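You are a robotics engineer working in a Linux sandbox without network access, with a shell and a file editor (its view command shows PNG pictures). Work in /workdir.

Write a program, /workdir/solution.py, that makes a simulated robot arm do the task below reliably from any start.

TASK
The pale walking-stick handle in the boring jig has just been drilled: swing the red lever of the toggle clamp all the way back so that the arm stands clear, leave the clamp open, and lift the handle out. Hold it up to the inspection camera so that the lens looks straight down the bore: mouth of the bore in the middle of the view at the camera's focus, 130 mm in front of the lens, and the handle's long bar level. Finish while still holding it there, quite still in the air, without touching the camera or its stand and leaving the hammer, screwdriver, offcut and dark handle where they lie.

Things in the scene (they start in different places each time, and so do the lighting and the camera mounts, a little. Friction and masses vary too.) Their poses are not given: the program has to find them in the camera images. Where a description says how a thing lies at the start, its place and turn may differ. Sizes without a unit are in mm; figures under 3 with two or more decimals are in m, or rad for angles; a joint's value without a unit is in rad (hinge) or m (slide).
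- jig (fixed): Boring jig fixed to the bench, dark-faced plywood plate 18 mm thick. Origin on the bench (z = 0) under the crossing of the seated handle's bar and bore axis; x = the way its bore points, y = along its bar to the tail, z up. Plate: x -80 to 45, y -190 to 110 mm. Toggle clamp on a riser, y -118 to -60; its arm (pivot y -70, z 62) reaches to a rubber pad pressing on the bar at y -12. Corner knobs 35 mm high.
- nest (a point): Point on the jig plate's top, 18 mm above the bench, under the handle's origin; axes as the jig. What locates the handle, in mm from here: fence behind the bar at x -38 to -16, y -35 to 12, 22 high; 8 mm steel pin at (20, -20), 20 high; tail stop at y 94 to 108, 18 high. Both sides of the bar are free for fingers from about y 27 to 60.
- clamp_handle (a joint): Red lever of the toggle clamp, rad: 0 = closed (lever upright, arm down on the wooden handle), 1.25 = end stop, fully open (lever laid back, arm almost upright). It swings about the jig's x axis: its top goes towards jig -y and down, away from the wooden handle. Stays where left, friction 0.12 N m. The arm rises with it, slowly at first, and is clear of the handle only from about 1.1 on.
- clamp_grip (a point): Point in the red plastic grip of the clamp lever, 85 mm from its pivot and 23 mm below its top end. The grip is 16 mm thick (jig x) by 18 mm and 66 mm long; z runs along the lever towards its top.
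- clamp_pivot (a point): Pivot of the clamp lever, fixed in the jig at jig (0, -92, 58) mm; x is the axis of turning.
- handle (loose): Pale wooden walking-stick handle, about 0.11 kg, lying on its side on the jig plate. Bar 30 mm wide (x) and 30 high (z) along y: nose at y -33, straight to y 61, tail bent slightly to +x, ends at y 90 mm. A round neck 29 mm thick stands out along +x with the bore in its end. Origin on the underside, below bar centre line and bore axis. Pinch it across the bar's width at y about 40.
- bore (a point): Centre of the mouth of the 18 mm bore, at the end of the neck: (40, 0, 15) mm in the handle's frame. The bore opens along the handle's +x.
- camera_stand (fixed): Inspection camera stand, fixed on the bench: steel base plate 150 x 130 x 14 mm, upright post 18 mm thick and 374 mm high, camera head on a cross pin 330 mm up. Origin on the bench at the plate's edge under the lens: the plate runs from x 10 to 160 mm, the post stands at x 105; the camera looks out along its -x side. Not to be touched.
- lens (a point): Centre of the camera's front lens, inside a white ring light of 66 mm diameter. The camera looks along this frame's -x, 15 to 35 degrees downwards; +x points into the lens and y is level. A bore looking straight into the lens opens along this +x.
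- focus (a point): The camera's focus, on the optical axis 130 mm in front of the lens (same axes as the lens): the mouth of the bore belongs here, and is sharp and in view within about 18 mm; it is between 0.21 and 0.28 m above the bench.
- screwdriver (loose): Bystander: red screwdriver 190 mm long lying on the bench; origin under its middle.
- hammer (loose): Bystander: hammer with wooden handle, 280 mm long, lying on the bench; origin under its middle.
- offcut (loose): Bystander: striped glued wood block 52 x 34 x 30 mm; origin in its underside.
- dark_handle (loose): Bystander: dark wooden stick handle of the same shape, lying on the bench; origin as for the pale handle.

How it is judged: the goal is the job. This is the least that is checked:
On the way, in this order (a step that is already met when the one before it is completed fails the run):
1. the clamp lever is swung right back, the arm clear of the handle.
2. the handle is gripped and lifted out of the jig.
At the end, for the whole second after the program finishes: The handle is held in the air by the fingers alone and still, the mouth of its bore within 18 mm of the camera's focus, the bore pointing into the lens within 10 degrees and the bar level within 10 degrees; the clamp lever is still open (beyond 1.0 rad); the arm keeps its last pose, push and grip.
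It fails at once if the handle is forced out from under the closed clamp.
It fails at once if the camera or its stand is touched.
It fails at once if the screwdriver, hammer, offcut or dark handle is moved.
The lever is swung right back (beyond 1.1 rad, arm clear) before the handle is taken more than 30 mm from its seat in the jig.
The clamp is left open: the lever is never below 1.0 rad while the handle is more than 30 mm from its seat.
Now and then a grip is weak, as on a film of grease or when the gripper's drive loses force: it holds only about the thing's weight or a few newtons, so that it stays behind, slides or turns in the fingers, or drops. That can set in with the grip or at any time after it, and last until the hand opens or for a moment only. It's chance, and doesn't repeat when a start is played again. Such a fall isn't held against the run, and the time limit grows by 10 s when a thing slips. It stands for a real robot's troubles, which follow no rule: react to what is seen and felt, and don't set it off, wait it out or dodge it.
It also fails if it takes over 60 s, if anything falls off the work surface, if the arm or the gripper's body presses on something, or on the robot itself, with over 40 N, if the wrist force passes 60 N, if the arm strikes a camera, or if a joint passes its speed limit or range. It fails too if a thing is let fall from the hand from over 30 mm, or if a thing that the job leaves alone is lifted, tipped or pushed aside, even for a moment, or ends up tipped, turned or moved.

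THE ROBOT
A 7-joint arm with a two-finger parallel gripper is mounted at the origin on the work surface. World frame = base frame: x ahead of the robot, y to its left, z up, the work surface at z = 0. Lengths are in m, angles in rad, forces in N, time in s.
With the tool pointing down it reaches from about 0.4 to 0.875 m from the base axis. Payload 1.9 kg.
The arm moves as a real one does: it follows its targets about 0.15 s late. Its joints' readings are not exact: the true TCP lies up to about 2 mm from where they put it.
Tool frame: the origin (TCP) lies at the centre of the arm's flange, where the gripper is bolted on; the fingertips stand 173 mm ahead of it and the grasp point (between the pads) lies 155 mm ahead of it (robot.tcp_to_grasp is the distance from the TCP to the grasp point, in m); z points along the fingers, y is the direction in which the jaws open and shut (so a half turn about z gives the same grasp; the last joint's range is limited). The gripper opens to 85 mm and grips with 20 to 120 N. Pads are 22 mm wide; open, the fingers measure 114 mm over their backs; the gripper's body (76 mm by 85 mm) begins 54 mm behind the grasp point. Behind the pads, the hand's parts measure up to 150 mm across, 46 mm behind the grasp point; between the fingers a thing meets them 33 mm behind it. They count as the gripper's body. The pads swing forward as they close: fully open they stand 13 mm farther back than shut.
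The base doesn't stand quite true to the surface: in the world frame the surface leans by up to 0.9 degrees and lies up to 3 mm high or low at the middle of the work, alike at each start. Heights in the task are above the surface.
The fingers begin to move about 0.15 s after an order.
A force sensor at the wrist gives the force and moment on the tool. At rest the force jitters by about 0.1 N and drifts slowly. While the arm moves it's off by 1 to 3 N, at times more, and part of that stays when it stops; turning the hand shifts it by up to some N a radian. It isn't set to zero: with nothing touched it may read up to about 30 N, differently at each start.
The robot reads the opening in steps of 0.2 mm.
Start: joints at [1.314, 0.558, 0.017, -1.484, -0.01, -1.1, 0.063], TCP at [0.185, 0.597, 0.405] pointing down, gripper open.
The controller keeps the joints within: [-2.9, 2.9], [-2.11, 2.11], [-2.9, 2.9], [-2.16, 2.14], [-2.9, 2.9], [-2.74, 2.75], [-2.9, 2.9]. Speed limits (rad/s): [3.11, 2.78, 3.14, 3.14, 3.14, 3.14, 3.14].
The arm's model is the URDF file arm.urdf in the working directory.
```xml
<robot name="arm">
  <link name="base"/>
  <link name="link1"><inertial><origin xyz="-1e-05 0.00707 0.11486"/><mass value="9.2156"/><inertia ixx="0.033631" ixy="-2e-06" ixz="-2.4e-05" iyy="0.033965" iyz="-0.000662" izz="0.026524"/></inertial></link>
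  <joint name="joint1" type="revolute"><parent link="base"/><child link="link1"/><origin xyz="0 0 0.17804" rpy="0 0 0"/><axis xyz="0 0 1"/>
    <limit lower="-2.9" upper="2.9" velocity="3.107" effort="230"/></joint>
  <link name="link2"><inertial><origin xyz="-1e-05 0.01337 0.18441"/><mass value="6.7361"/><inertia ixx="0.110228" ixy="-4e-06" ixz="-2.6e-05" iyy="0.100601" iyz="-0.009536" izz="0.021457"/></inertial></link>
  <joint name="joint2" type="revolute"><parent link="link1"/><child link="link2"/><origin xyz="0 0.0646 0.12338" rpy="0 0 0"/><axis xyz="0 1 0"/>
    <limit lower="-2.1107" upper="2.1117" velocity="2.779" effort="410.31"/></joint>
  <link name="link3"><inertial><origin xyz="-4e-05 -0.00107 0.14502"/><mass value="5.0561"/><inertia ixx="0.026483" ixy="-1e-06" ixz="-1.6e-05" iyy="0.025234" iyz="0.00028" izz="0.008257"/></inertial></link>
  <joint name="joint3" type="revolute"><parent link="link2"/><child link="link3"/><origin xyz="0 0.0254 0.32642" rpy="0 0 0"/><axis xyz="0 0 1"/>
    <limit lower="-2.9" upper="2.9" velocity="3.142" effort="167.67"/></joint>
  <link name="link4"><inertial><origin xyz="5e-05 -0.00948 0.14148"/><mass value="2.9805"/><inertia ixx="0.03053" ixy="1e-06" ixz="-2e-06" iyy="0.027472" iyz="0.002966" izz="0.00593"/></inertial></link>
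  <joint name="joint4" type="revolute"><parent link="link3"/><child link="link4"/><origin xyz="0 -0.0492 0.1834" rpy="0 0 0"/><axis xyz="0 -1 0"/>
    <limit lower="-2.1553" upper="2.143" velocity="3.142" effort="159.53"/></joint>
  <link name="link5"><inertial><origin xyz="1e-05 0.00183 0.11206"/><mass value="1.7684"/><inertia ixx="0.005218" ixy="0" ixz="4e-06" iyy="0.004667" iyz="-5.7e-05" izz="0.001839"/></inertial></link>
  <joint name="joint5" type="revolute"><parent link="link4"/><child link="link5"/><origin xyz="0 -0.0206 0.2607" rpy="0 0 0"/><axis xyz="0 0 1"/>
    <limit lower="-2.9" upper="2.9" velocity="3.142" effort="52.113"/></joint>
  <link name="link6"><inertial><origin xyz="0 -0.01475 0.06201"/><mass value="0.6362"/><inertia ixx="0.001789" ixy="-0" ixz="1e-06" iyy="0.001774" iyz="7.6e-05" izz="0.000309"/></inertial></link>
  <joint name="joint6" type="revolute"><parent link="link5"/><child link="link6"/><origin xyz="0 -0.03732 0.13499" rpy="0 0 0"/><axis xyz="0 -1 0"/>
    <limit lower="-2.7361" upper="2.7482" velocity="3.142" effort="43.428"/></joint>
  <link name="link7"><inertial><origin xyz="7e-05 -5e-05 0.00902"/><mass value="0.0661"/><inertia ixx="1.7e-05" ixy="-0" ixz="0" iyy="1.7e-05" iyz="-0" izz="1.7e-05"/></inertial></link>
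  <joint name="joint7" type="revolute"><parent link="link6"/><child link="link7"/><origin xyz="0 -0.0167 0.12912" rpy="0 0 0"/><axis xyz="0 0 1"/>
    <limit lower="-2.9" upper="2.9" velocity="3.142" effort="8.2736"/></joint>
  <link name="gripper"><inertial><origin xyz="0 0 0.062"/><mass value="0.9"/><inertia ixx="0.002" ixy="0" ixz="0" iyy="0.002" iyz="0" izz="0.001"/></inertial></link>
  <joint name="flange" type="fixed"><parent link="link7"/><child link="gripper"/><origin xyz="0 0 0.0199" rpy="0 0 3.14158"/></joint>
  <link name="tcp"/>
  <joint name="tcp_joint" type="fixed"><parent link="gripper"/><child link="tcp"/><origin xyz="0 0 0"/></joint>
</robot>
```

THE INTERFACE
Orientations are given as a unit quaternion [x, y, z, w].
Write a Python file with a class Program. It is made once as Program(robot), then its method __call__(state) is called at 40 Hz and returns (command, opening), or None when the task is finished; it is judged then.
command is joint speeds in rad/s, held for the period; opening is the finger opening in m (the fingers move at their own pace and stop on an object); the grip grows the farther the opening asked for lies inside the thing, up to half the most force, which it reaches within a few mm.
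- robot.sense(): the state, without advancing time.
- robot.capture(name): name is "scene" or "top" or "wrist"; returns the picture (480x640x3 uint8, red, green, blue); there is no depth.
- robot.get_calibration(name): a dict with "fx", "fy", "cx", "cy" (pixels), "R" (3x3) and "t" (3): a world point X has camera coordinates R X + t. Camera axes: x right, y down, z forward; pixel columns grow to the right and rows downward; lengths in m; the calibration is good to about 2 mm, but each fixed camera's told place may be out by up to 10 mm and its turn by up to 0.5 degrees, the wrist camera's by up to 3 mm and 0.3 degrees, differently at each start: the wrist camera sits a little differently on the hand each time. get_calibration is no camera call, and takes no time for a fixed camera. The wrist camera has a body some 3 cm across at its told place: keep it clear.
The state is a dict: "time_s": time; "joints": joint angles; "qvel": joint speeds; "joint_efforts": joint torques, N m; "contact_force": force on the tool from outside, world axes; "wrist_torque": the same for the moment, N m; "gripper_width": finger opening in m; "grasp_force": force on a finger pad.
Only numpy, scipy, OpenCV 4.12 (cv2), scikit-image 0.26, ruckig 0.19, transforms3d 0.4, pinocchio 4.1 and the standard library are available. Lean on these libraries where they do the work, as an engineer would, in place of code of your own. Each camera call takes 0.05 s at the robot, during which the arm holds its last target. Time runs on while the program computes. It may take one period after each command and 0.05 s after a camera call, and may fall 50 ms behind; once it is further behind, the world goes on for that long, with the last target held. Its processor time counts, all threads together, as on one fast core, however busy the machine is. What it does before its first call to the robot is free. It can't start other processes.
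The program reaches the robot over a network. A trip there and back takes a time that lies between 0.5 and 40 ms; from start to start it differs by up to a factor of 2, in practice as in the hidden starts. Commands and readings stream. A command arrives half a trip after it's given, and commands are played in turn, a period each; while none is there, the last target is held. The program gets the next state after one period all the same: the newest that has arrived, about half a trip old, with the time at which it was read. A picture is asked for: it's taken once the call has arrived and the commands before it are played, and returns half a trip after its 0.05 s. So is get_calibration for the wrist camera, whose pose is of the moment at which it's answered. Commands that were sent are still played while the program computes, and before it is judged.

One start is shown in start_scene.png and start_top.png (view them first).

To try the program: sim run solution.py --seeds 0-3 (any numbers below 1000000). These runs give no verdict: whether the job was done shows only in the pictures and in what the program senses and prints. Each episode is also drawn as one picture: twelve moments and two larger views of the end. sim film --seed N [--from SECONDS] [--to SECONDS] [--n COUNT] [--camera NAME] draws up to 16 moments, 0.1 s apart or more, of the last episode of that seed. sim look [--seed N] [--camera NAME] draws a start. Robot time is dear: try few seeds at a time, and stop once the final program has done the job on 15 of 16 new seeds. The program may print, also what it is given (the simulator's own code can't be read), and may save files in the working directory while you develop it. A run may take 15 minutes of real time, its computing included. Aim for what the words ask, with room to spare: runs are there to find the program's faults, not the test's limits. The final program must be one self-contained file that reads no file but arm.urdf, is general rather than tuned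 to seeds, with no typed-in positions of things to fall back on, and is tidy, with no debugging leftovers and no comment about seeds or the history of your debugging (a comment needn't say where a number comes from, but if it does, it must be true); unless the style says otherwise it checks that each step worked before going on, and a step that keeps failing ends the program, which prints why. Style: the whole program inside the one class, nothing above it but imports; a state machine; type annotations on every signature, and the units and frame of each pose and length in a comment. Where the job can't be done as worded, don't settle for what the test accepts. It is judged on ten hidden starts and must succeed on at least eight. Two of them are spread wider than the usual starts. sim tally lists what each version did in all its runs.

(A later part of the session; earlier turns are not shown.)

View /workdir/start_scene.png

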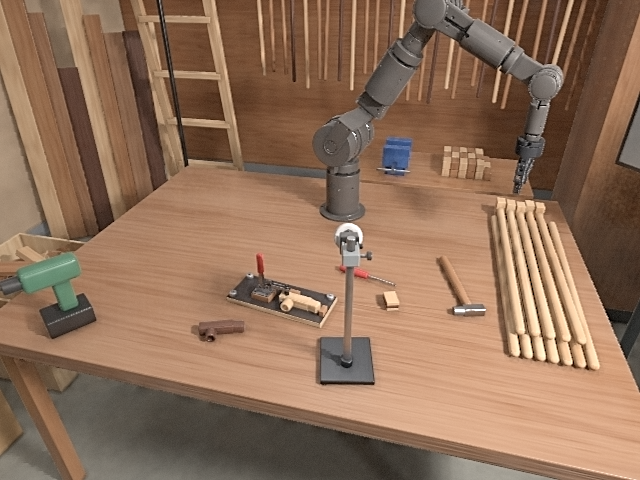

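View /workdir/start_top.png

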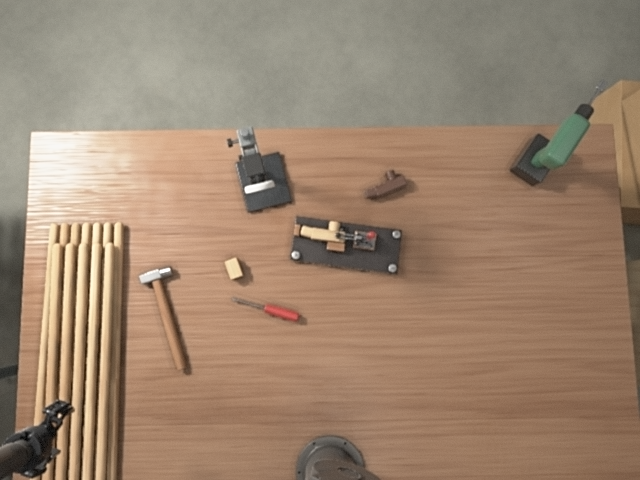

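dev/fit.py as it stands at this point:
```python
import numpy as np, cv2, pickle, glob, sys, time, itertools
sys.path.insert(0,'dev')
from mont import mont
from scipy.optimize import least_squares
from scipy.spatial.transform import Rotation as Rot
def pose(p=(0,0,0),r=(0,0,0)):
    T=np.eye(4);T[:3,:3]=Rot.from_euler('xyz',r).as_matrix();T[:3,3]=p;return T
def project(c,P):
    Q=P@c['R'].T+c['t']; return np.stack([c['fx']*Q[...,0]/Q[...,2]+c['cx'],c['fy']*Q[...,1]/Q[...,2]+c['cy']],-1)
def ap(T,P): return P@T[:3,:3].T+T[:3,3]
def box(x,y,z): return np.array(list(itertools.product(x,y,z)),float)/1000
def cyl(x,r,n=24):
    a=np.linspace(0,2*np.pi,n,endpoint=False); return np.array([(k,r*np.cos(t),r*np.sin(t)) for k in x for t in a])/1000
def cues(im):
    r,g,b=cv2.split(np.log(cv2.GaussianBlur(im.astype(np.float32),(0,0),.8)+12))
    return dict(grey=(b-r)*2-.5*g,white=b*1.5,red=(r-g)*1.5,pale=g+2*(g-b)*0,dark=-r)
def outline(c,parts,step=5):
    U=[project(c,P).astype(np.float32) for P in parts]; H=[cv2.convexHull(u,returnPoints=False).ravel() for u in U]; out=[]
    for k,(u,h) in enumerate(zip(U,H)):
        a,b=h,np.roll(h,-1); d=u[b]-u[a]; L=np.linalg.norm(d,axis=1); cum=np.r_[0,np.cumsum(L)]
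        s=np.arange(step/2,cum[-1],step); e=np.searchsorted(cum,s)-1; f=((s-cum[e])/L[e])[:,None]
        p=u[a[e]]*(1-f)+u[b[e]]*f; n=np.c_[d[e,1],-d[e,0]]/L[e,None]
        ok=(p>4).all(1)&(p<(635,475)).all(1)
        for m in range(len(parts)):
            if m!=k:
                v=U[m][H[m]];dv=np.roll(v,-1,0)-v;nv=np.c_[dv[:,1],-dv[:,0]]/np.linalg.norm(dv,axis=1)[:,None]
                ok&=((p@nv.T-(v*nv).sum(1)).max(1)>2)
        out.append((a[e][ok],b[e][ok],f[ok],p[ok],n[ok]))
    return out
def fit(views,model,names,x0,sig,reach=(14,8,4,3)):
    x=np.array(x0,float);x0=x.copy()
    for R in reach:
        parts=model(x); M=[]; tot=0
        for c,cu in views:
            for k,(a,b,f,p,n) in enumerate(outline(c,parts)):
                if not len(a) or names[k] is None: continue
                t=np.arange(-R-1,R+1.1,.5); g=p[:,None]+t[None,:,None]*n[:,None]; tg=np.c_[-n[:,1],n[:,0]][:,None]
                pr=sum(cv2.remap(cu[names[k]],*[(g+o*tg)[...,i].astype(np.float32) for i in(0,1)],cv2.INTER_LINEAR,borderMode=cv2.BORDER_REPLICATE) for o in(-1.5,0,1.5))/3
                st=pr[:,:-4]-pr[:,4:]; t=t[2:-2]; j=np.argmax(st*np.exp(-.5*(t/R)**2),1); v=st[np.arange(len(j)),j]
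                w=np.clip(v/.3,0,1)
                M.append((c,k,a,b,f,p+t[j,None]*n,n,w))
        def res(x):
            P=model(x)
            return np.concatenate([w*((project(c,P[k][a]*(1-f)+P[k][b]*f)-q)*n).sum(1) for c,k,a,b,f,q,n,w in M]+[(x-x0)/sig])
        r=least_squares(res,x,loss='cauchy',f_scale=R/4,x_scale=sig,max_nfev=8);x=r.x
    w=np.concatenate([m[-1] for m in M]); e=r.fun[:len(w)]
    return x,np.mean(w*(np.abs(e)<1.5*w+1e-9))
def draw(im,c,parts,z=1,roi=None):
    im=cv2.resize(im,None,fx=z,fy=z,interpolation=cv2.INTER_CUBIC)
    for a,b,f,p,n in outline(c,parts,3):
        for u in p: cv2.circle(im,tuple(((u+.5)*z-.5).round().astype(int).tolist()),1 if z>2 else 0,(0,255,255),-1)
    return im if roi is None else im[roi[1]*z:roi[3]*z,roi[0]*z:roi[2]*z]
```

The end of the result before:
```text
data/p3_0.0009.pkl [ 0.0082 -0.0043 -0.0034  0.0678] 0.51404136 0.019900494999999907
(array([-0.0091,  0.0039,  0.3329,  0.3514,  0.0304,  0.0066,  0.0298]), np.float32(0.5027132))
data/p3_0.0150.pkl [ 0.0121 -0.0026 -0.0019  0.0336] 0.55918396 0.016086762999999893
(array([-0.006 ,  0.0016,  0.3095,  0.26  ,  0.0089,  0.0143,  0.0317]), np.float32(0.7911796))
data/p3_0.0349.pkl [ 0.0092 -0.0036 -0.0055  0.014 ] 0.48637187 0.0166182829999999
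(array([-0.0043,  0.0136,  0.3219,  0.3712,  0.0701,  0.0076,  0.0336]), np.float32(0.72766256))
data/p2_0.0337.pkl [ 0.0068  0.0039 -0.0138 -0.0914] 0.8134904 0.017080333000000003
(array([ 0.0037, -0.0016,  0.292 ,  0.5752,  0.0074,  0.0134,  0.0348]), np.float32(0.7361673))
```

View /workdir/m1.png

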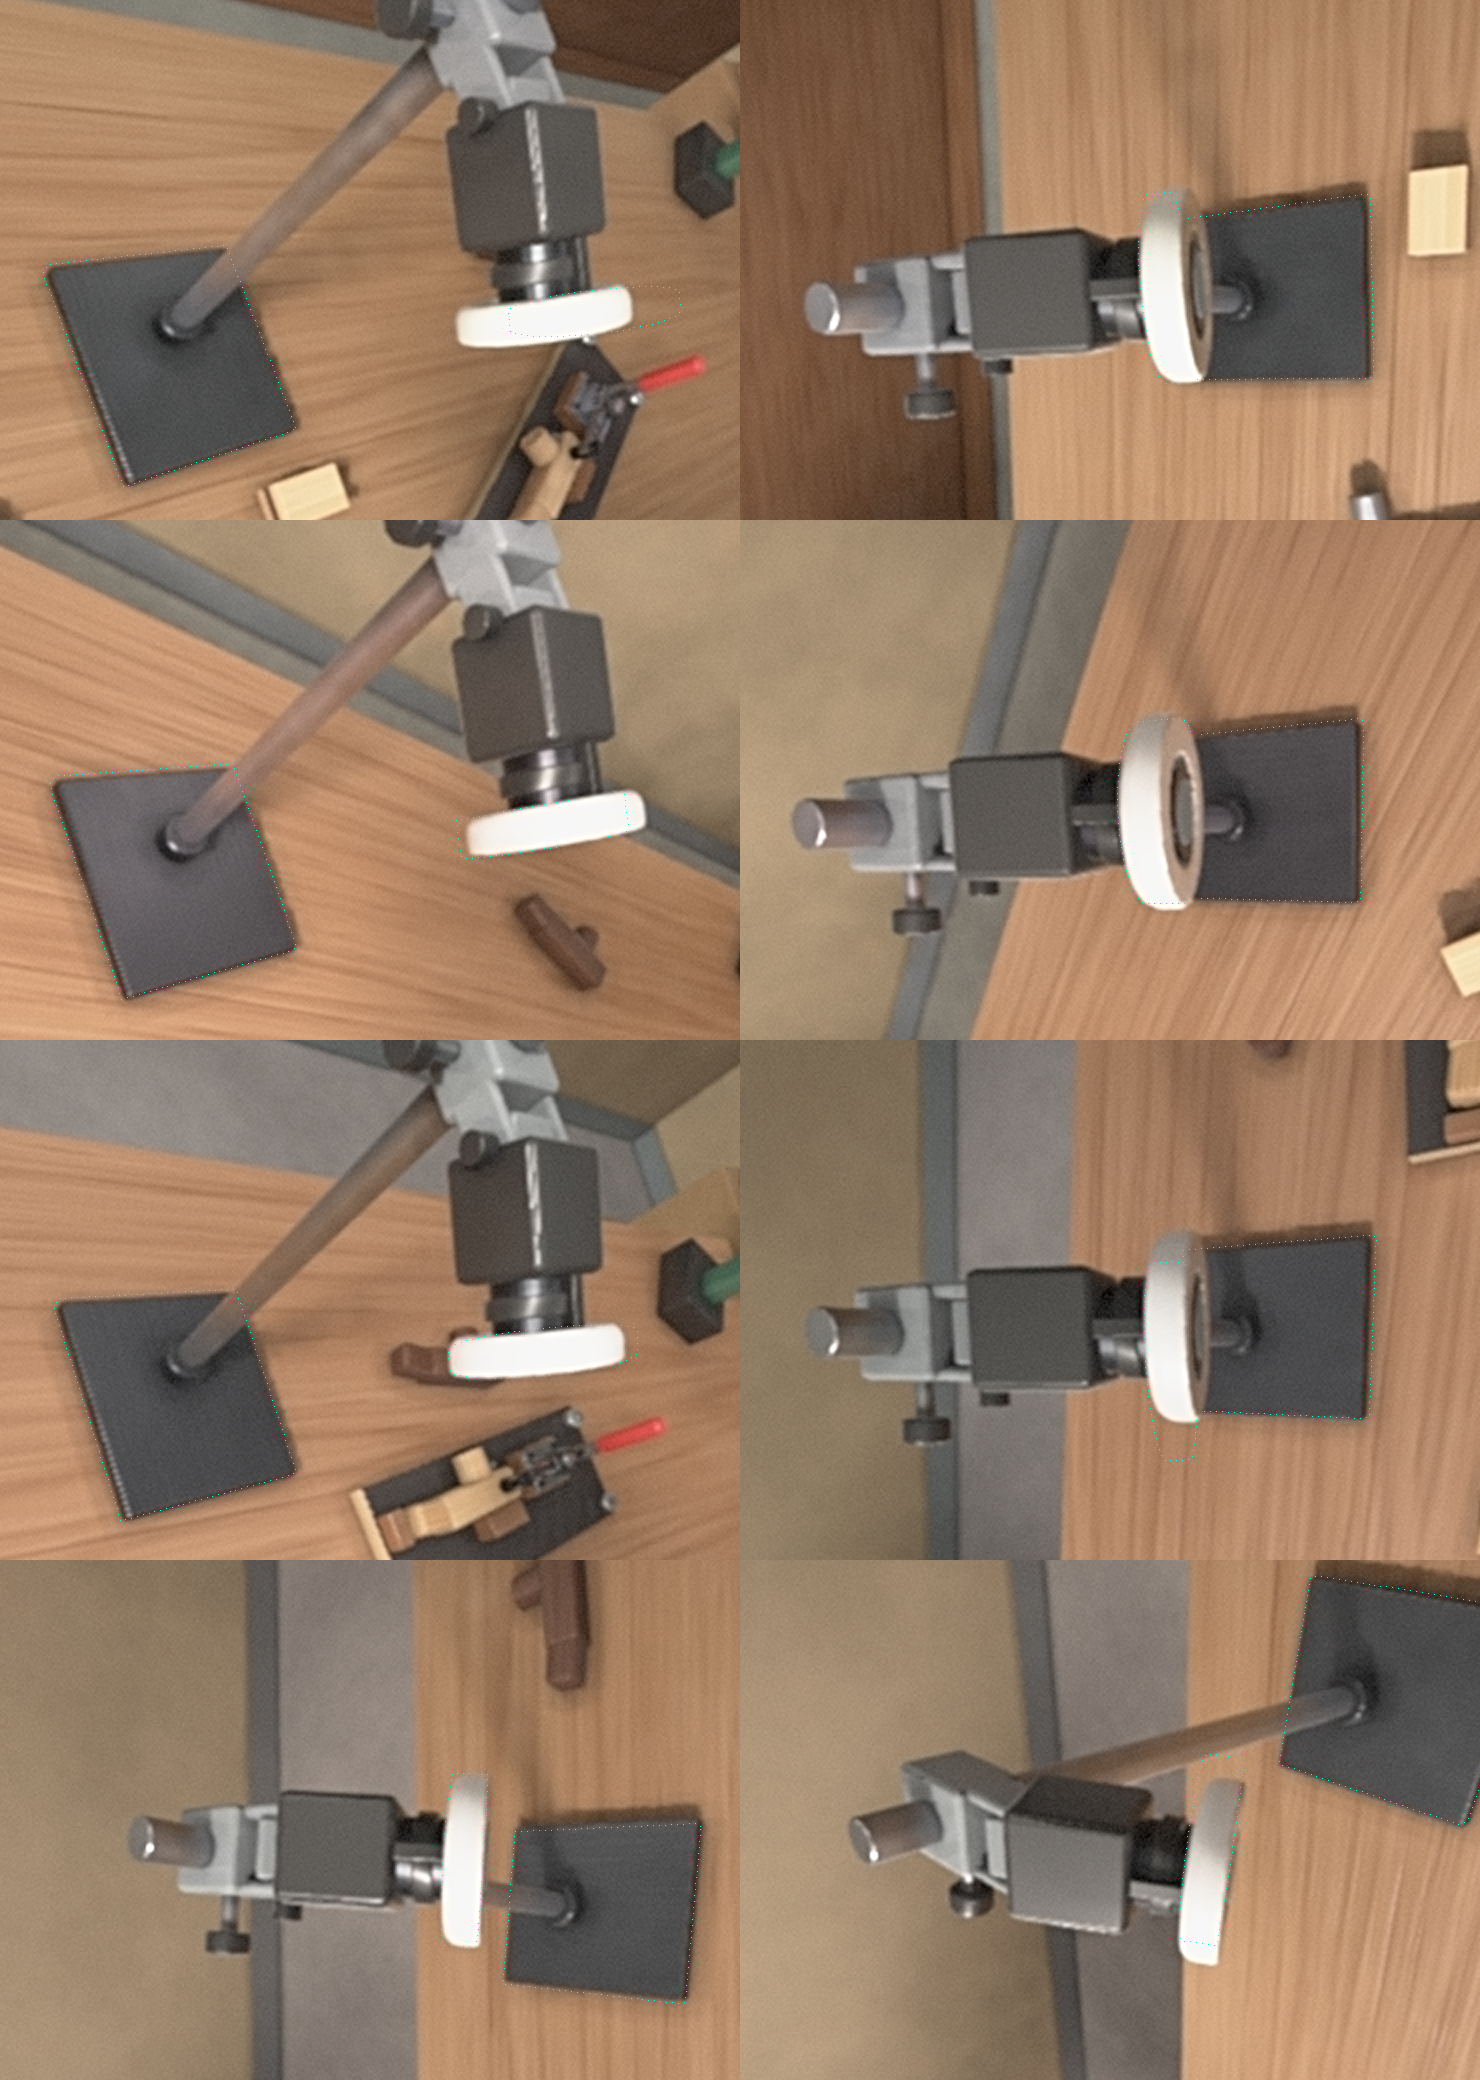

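```bash
cd /workdir; cat > dev/f1.py <<'E'
from fit import *
np.set_printoptions(precision=4,suppress=True,linewidth=150)
out=[]
for fn in sorted(glob.glob('data/p3_*'))+glob.glob('data/p2_*'):
    d=pickle.load(open(fn,'rb')); S=d['shots'][2:4]+(d['shots'][4:6] if 'p2' in fn else []); V=[(s['c'],cues(s['im'])) for s in S]
    T=d['stand']; pl=box((10,160),(-65,65),(0,14))
    x,sc=fit(V[:3],lambda x:[ap(T@pose(x[:3],(0,0,x[3])),pl)],['grey'],[0,0,0,0],np.array([.01,.01,.003,.05]),(14,10,6,4,3,3))
    T=T@pose(x[:3],(0,0,x[3])); print(fn,x,sc,T[:3,3])
    ring=lambda x:[ap(T@pose(x[:3],(0,-x[3],x[4])),cyl((0,x[5]*1000),x[6]*1000))]
    best=max((fit(V,ring,['white'],[x0,0,z0,a,0,.012,.033],np.array([.01,.01,.01,.2,.02,.001,.001]),(20,14,8,4,3,3)) for a in(.3,.5) for x0 in(-.01,.0) for z0 in(.28,.295,.31)),key=lambda r:r[1])
    print(best)
    for s in S[:2]: out.append(draw(s['im'],s['c'],ring(best[0])+[ap(T,pl)],4,(290,110,460,240)))
mont(out,2)
E
python dev/f1.py
```

View /workdir/m1.png

```text
data/p3_0.0009.pkl [ 0.0082 -0.0043 -0.0034  0.0671] 0.5429545 [ 0.5902  0.2837 -0.0034]
(array([-0.008 ,  0.0062,  0.3171,  0.2822, -0.003 ,  0.0123,  0.0288]), np.float32(0.83525777))
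data/p3_0.0150.pkl [ 0.0122 -0.0025 -0.0018  0.0313] 0.60627633 [ 0.6701  0.1907 -0.0018]
(array([-0.007 ,  0.0012,  0.311 ,  0.2455, -0.0057,  0.0145,  0.03  ]), np.float32(0.8442083))
data/p3_0.0349.pkl [ 0.009  -0.0036 -0.0056  0.0141] 0.47866103 [ 0.6673  0.141  -0.0056]
(array([-0.0042,  0.003 ,  0.3111,  0.3341,  0.0068,  0.0127,  0.0326]), np.float32(0.91557866))
data/p2_0.0337.pkl [ 0.0054  0.002  -0.0083 -0.0949] 0.75029117 [ 0.6914  0.214  -0.0083]
(array([-0.0015,  0.0035,  0.2958,  0.573 ,  0.0205,  0.0127,  0.0329]), np.float32(0.71446913))
```

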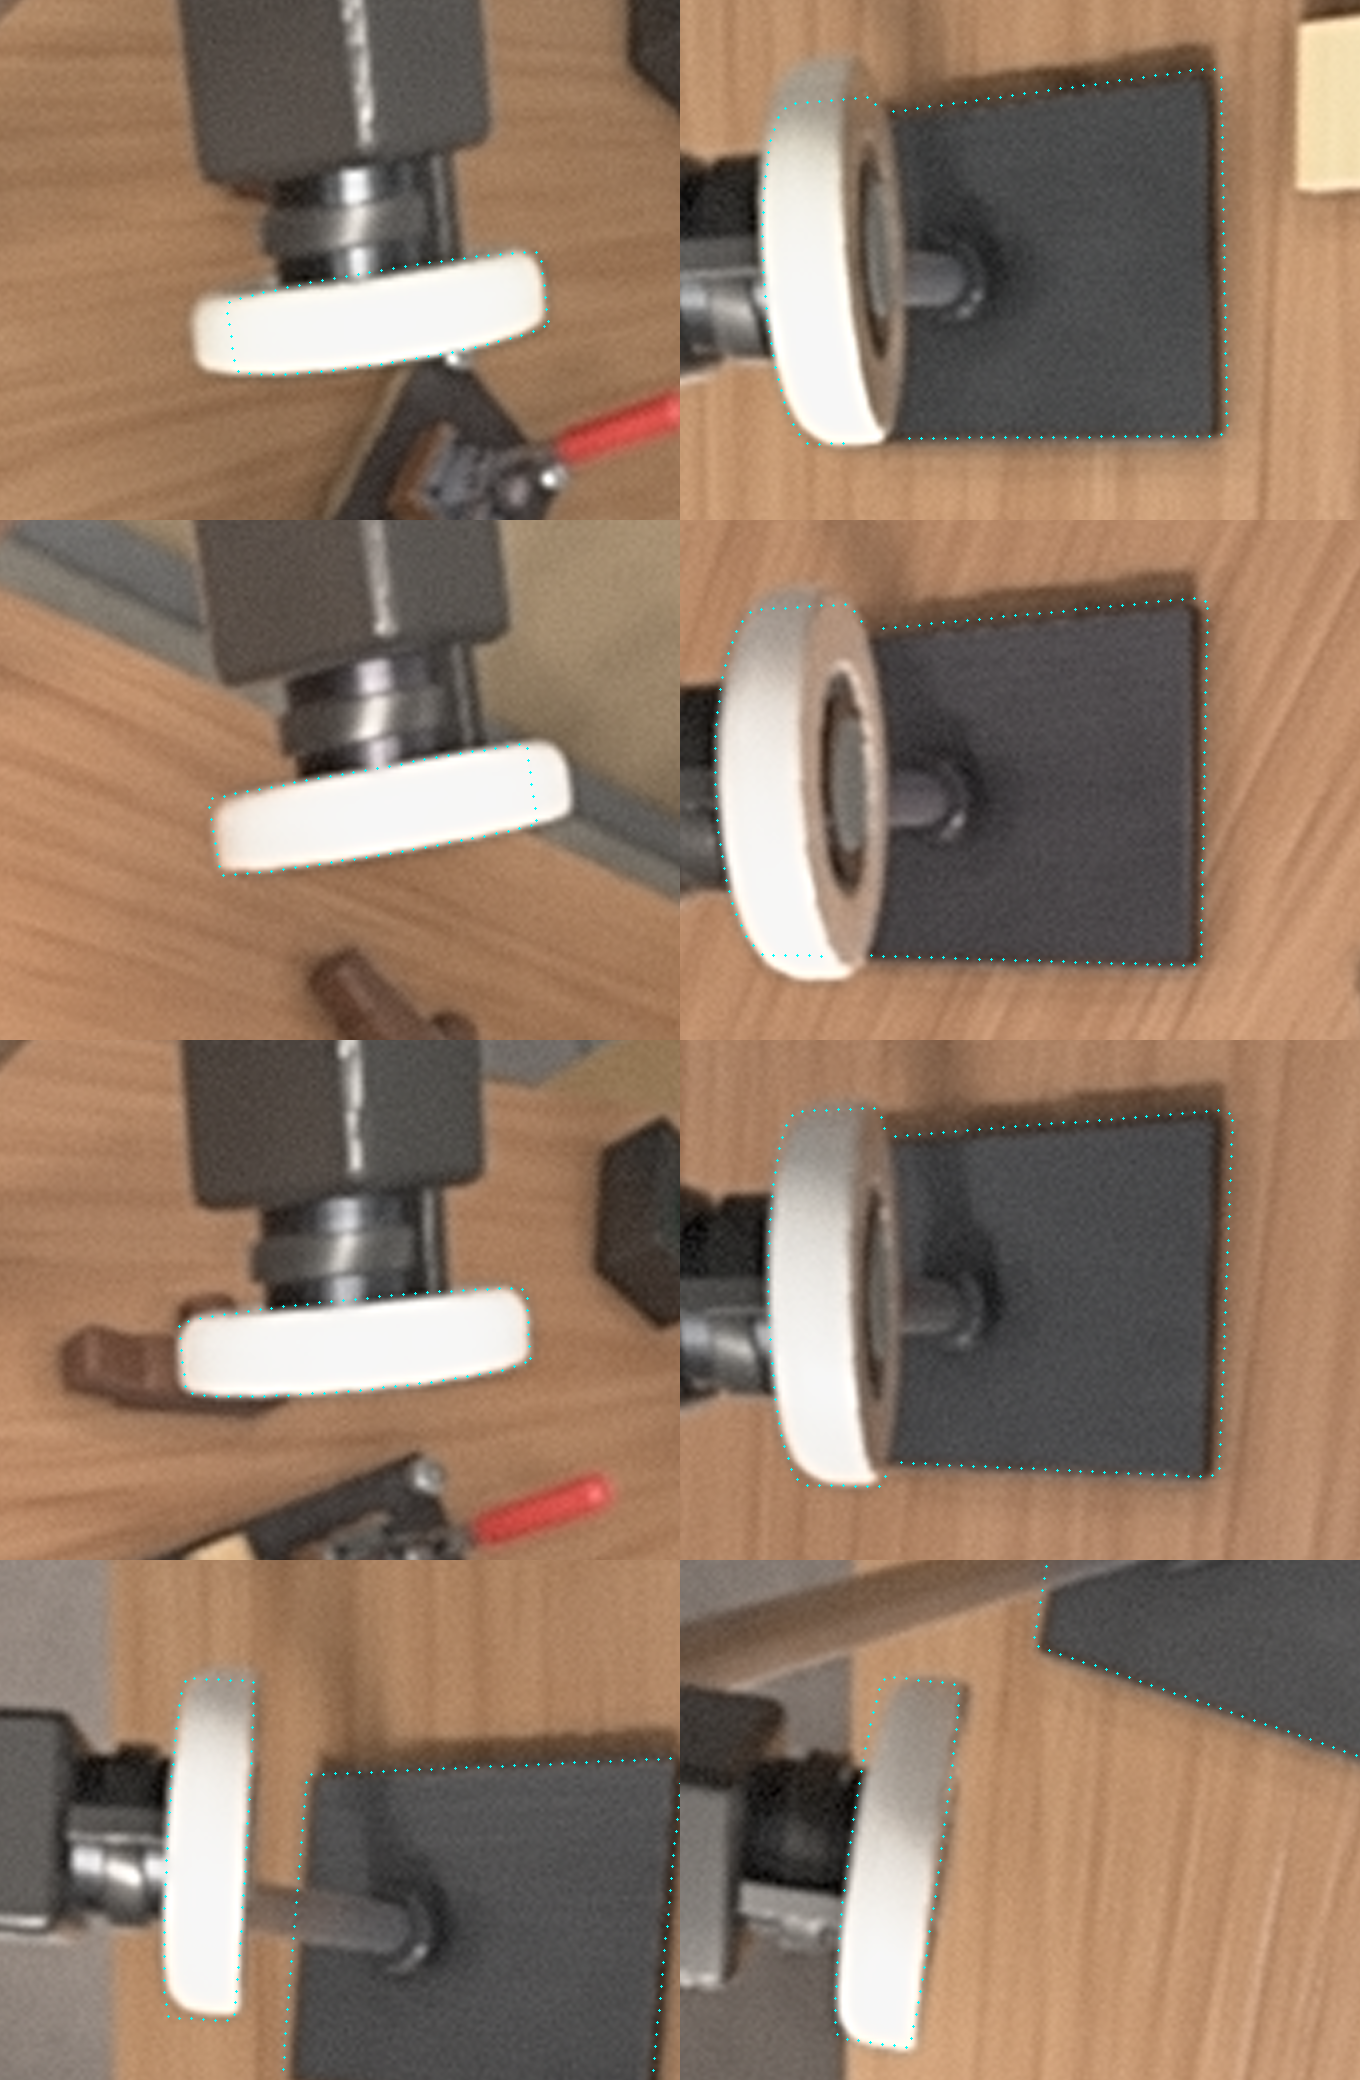

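```bash
cd /workdir; python - <<'E'
s=open('dev/fit.py').read()
a=s.index('def cues');b=s.index('def outline')
s=s[:a]+'''def cues(im):
    r,g,b=cv2.split(cv2.GaussianBlur(im.astype(np.float32),(0,0),.7)/100)
    return dict(grey=.5*b-r,white=b-.3*r,red=r-g,pale=g,dark=-r)
'''+s[b:]
s=s.replace("loss='cauchy',f_scale=R/4,x_scale=sig,max_nfev=8","loss='soft_l1' if R>4 else 'cauchy',f_scale=R/3,x_scale=sig,max_nfev=12").replace("v/.3","v/.2")
open('dev/fit.py','w').write(s)
E
cat > dev/f1.py <<'E'
from fit import *
np.set_printoptions(precision=4,suppress=True,linewidth=150)
out=[]
for fn in sorted(glob.glob('data/p3_*'))+glob.glob('data/p2_*'):
    d=pickle.load(open(fn,'rb')); S=d['shots'][2:4]+(d['shots'][4:6] if 'p2' in fn else []); V=[(s['c'],cues(s['im'])) for s in S]
    T=d['stand']; pl=box((10,160),(-65,65),(0,14))
    x,sc=fit(V[:3],lambda x:[ap(T@pose(x[:3],(0,0,x[3])),pl)],['grey'],[0,0,0,0],np.array([.01,.01,.003,.05]),(14,10,6,4,3,3))
    T=T@pose(x[:3],(0,0,x[3])); print(fn,x,sc,T[:3,3])
    def ring(x):
        H=T@pose(x[:3],(0,-x[3],x[4]));m=x*1000
        return [ap(H,cyl((0,m[5]),m[6])),ap(H,box(m[7:9],(-m[9],m[9]),m[10:12]))]
    best=max((fit(V,ring,['white','dark'],[x0,0,z0,a,0,.012,.033,.036,.072,.019,-.019,.019],np.array([.01,.01,.01,.2,.02,.001,.0003,.003,.003,.003,.003,.003]),(20,14,8,4,3,3)) for a in(.3,.5) for x0 in(-.01,.0) for z0 in(.28,.295,.31)),key=lambda r:r[1])
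    print(best)
    for s in S[:2]: out.append(draw(s['im'],s['c'],ring(best[0])+[ap(T,pl)],3,(210,70,460,240)))
mont(out,2)
for fn in sorted(glob.glob('data/p3_*'))+glob.glob('data/p2_*'):
    d=pickle.load(open(fn,'rb')); S=d['shots'][-2:]; V=[(s['c'],cues(s['im'])) for s in S]
    T=d['jig']; pl=box((-80,45),(-190,110),(18,))
    for v in (V[:1],V[1:],V):
        x,sc=fit(v,lambda x:[ap(T@pose(x[:3],x[3:]),pl)],['grey'],[0,0,0,0,0,0],np.array([.01,.01,.003,.01,.01,.05]),(14,10,6,4,3,3))
        print(fn,x,sc,(T@pose(x[:3],x[3:]))[:3,2])
E
python dev/f1.py
```

View /workdir/m1.png

```text
data/p3_0.0009.pkl [ 0.0064 -0.0047 -0.0002  0.0732] 0.73168975 [ 0.5884  0.2833 -0.0002]
(array([-0.0048,  0.003 ,  0.3109,  0.2966, -0.0197,  0.0113,  0.033 ,  0.026 ,  0.0777,  0.0201, -0.0224,  0.0158]), np.float32(0.7734492))
data/p3_0.0150.pkl [ 0.0103 -0.0024  0.0036  0.0415] 0.77368873 [0.6684 0.19   0.0036]
(array([-0.0045,  0.0016,  0.3056,  0.2552, -0.0159,  0.0127,  0.0328,  0.0353,  0.0772,  0.0202, -0.0147,  0.0225]), np.float32(0.8303032))
data/p3_0.0349.pkl [ 0.007  -0.0038 -0.0028  0.0181] 0.7615972 [ 0.6652  0.1407 -0.0028]
(array([-0.0018,  0.0023,  0.3074,  0.3357, -0.0087,  0.0125,  0.0329,  0.034 ,  0.0778,  0.0202, -0.0191,  0.0187]), np.float32(0.8424894))
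data/p2_0.0337.pkl [ 0.0025  0.0019 -0.0043 -0.0917] 0.8476705 [ 0.6885  0.2139 -0.0043]
(array([-0.0002,  0.002 ,  0.2959,  0.5465,  0.003 ,  0.0104,  0.0312,  0.0333,  0.0762,  0.0197, -0.0224,  0.0166]), np.float32(0.6913012))
data/p3_0.0009.pkl [ 0.0012  0.0044  0.006  -0.069   0.052  -0.0009] 0.68380004 [0.0075 0.0859 0.9963]
data/p3_0.0009.pkl [ 0.0021  0.0016  0.0023 -0.002   0.0035  0.0079] 0.78770894 [0.0019 0.0036 1.    ]
data/p3_0.0009.pkl [ 0.0022  0.0017  0.0026 -0.0001  0.0051  0.0065] 0.68391746 [0.0043 0.0028 1.    ]
data/p3_0.0150.pkl [ 0.0022  0.0074  0.0083 -0.0641  0.0528  0.0447] 0.6846118 [0.0401 0.0727 0.9966]
data/p3_0.0150.pkl [ 0.0069  0.0059  0.0093 -0.0105  0.1823  0.0373] 0.61021894 [0.1766 0.0423 0.9834]
data/p3_0.0150.pkl [ 0.0046  0.0056  0.0069 -0.0072  0.086   0.0368] 0.42777 [0.0833 0.0222 0.9963]
data/p3_0.0349.pkl [-0.0007  0.0026  0.0011  0.0019  0.0106  0.0186] 0.8982628 [ 0.0107 -0.0002  0.9999]
data/p3_0.0349.pkl [-0.0009  0.0012  0.0014  0.0028  0.0042  0.0175] 0.8156123 [ 0.0046 -0.0021  1.    ]
data/p3_0.0349.pkl [-0.0006  0.0017  0.0018  0.0007  0.0004  0.018 ] 0.8381925 [ 0.0006 -0.0006  1.    ]
data/p2_0.0337.pkl [-0.0077 -0.0033  0.0009  0.0031  0.0023  0.0553] 0.8494268 [ 0.0011 -0.0037  1.    ]
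data/p2_0.0337.pkl [-0.0079 -0.0029  0.0019 -0.0134  0.0064  0.0565] 0.70453197 [0.0107 0.0102 0.9999]
data/p2_0.0337.pkl [-0.0077 -0.0033  0.001   0.0004  0.0037  0.0571] 0.7755051 [ 0.0033 -0.0017  1.    ]
```

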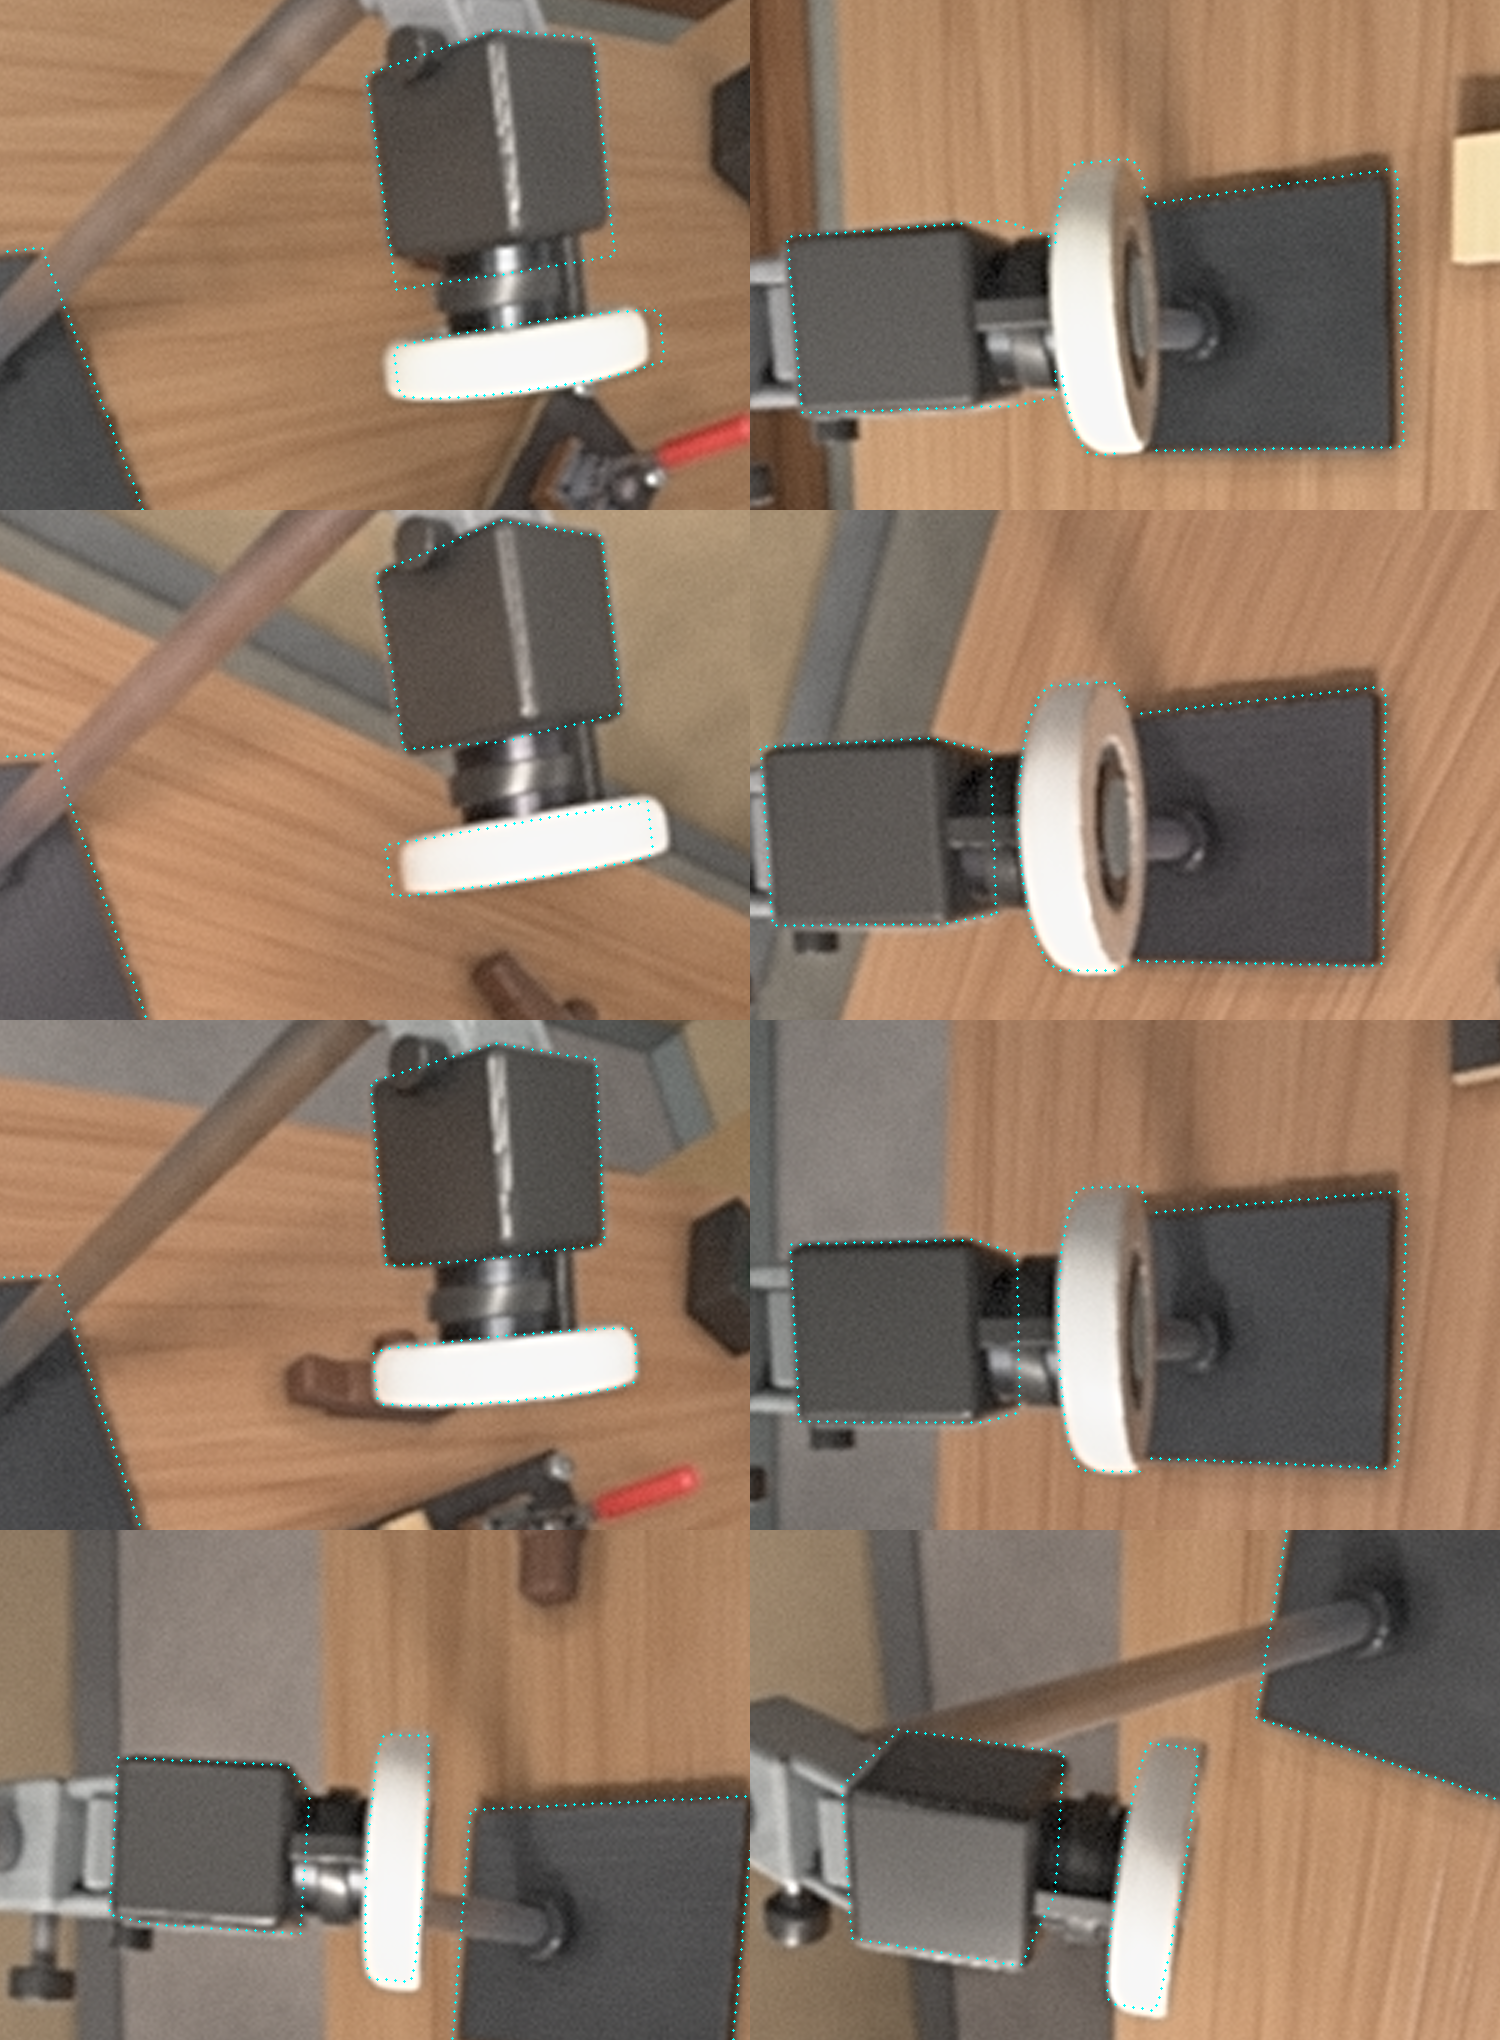

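```bash
cd /workdir; python - <<'E'
s=open('dev/fit.py').read()
a=s.index('        r=least_squares');b=s.index('def draw')
s=s[:a]+'''        e=res(x);J=np.stack([(res(x+1e-3*d)-e)/1e-3 for d in np.diag(sig)],1);u=np.zeros(len(x))
        for it in range(8):
            k=1/np.sqrt(1+((e+J@u)/(R/2 if R>3 else 1))**2);k[-len(x):]=3
            u=np.linalg.lstsq(J*k[:,None],-e*k,rcond=None)[0]
        x=x+u*sig
    w=np.concatenate([m[-1] for m in M]); e=res(x)[:len(w)]
    return x,np.mean(w*(np.abs(e)<1.5*w+1e-9))
'''+s[b:]
s=s.replace("grey=.5*b-r","grey=.5*(.5*b-r)+1.5*(b-r)/(b+r+.3)")
open('dev/fit.py','w').write(s)
E
python dev/f1.py; python -c "
import pickle,glob
d=pickle.load(open('data/p3_0.0009.pkl','rb'));im=d['shots'][-2]['im']
print(im[70:80,280:294].mean(0).round().T);print(im[70:76,406:424].mean(0).round().T);print(im[8:22,330:350].mean(1).round().T)"
```

View /workdir/m1.png

```text
data/p3_0.0009.pkl [ 0.0075 -0.0035 -0.0009  0.0565] 0.7544365 [ 0.5895  0.2845 -0.0009]
(array([-0.0043,  0.0017,  0.3083,  0.3101,  0.0009,  0.0121,  0.033 ,  0.0366,  0.0769,  0.0203, -0.0193,  0.0186]), np.float32(0.7126748))
data/p3_0.0150.pkl [ 0.0113 -0.0021  0.0002  0.0292] 0.7549427 [0.6692 0.1907 0.0002]
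(array([-0.0063,  0.0009,  0.3119,  0.2563,  0.0038,  0.0119,  0.033 ,  0.034 ,  0.0768,  0.02  , -0.0181,  0.0198]), np.float32(0.7761613))
data/p3_0.0349.pkl [ 0.0079 -0.0032 -0.0016  0.0121] 0.62835544 [ 0.6661  0.1414 -0.0016]
(array([-0.0026,  0.0016,  0.3064,  0.3316, -0.0005,  0.0122,  0.033 ,  0.0338,  0.0772,  0.0202, -0.0191,  0.0189]), np.float32(0.8577815))
data/p2_0.0337.pkl [ 0.0034  0.0017 -0.0043 -0.0898] 0.78878343 [ 0.6894  0.2137 -0.0043]
(array([ 0.0002,  0.0024,  0.2933,  0.5594, -0.0051,  0.0114,  0.033 ,  0.0339,  0.0764,  0.0197, -0.0201,  0.0191]), np.float32(0.6865491))
data/p3_0.0009.pkl [ 0.0022  0.0025  0.002  -0.0002  0.0014  0.005 ] 0.76266724 [0.0011 0.0009 1.    ]
data/p3_0.0009.pkl [0.0021 0.0016 0.0018 0.0009 0.0007 0.0058] 0.76836663 [ 0.0011 -0.0004  1.    ]
data/p3_0.0009.pkl [0.0021 0.0019 0.0018 0.0005 0.0014 0.0057] 0.76424646 [0.0015 0.0003 1.    ]
data/p3_0.0150.pkl [0.0014 0.0057 0.0034 0.0005 0.0019 0.0349] 0.73991776 [ 0.0019 -0.0002  1.    ]
data/p3_0.0150.pkl [0.0019 0.005  0.0038 0.0013 0.0029 0.0321] 0.64654464 [ 0.0031 -0.0008  1.    ]
data/p3_0.0150.pkl [0.0017 0.0053 0.004  0.0013 0.0032 0.0338] 0.6901523 [ 0.0033 -0.0007  1.    ]
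data/p3_0.0349.pkl [-0.0007  0.0029  0.0001  0.0016  0.0003  0.0183] 0.8772737 [ 0.0005 -0.0016  1.    ]
data/p3_0.0349.pkl [-0.0011  0.0015  0.0007  0.0019 -0.0007  0.0182] 0.8083666 [-0.0004 -0.002   1.    ]
data/p3_0.0349.pkl [-0.0009  0.002   0.0008  0.0011 -0.0019  0.0181] 0.83142835 [-0.0017 -0.0014  1.    ]
data/p2_0.0337.pkl [-0.0079 -0.0032  0.0008  0.0005  0.0007  0.0546] 0.83343375 [ 0.0005 -0.0007  1.    ]
data/p2_0.0337.pkl [-0.0077 -0.0029  0.0007 -0.0008  0.0009  0.0551] 0.7658624 [0.0011 0.0004 1.    ]
data/p2_0.0337.pkl [-0.0078 -0.003   0.001  -0.0007  0.0008  0.0557] 0.80382943 [0.001  0.0004 1.    ]
[[137. 126. 116. 113. 109. 100.  90.  85.  83.  85.  82.  84.  81.  84.]
 [106.  96.  88.  86.  86.  80.  75.  74.  74.  78.  76.  78.  75.  78.]
 [ 81.  72.  65.  66.  68.  66.  65.  67.  70.  75.  73.  75.  73.  75.]]
[[ 91.  93.  95.  96.  95.  93.  84.  78.  82.  86.  94. 103. 119. 134.
  141. 143. 144. 149.]
 [ 86.  87.  89.  89.  88.  84.  73.  64.  66.  67.  72.  79.  94. 107.
  112. 113. 114. 118.]
 [ 82.  84.  86.  86.  83.  78.  64.  52.  51.  50.  53.  58.  71.  82.
   86.  86.  86.  89.]]
[[91. 90. 91. 88. 84. 80. 79. 75. 78. 81. 82. 78. 79. 80.]
 [70. 69. 70. 68. 64. 62. 62. 62. 67. 72. 74. 72. 73. 74.]
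 [53. 53. 54. 52. 49. 48. 50. 52. 60. 67. 71. 69. 70. 71.]]
```

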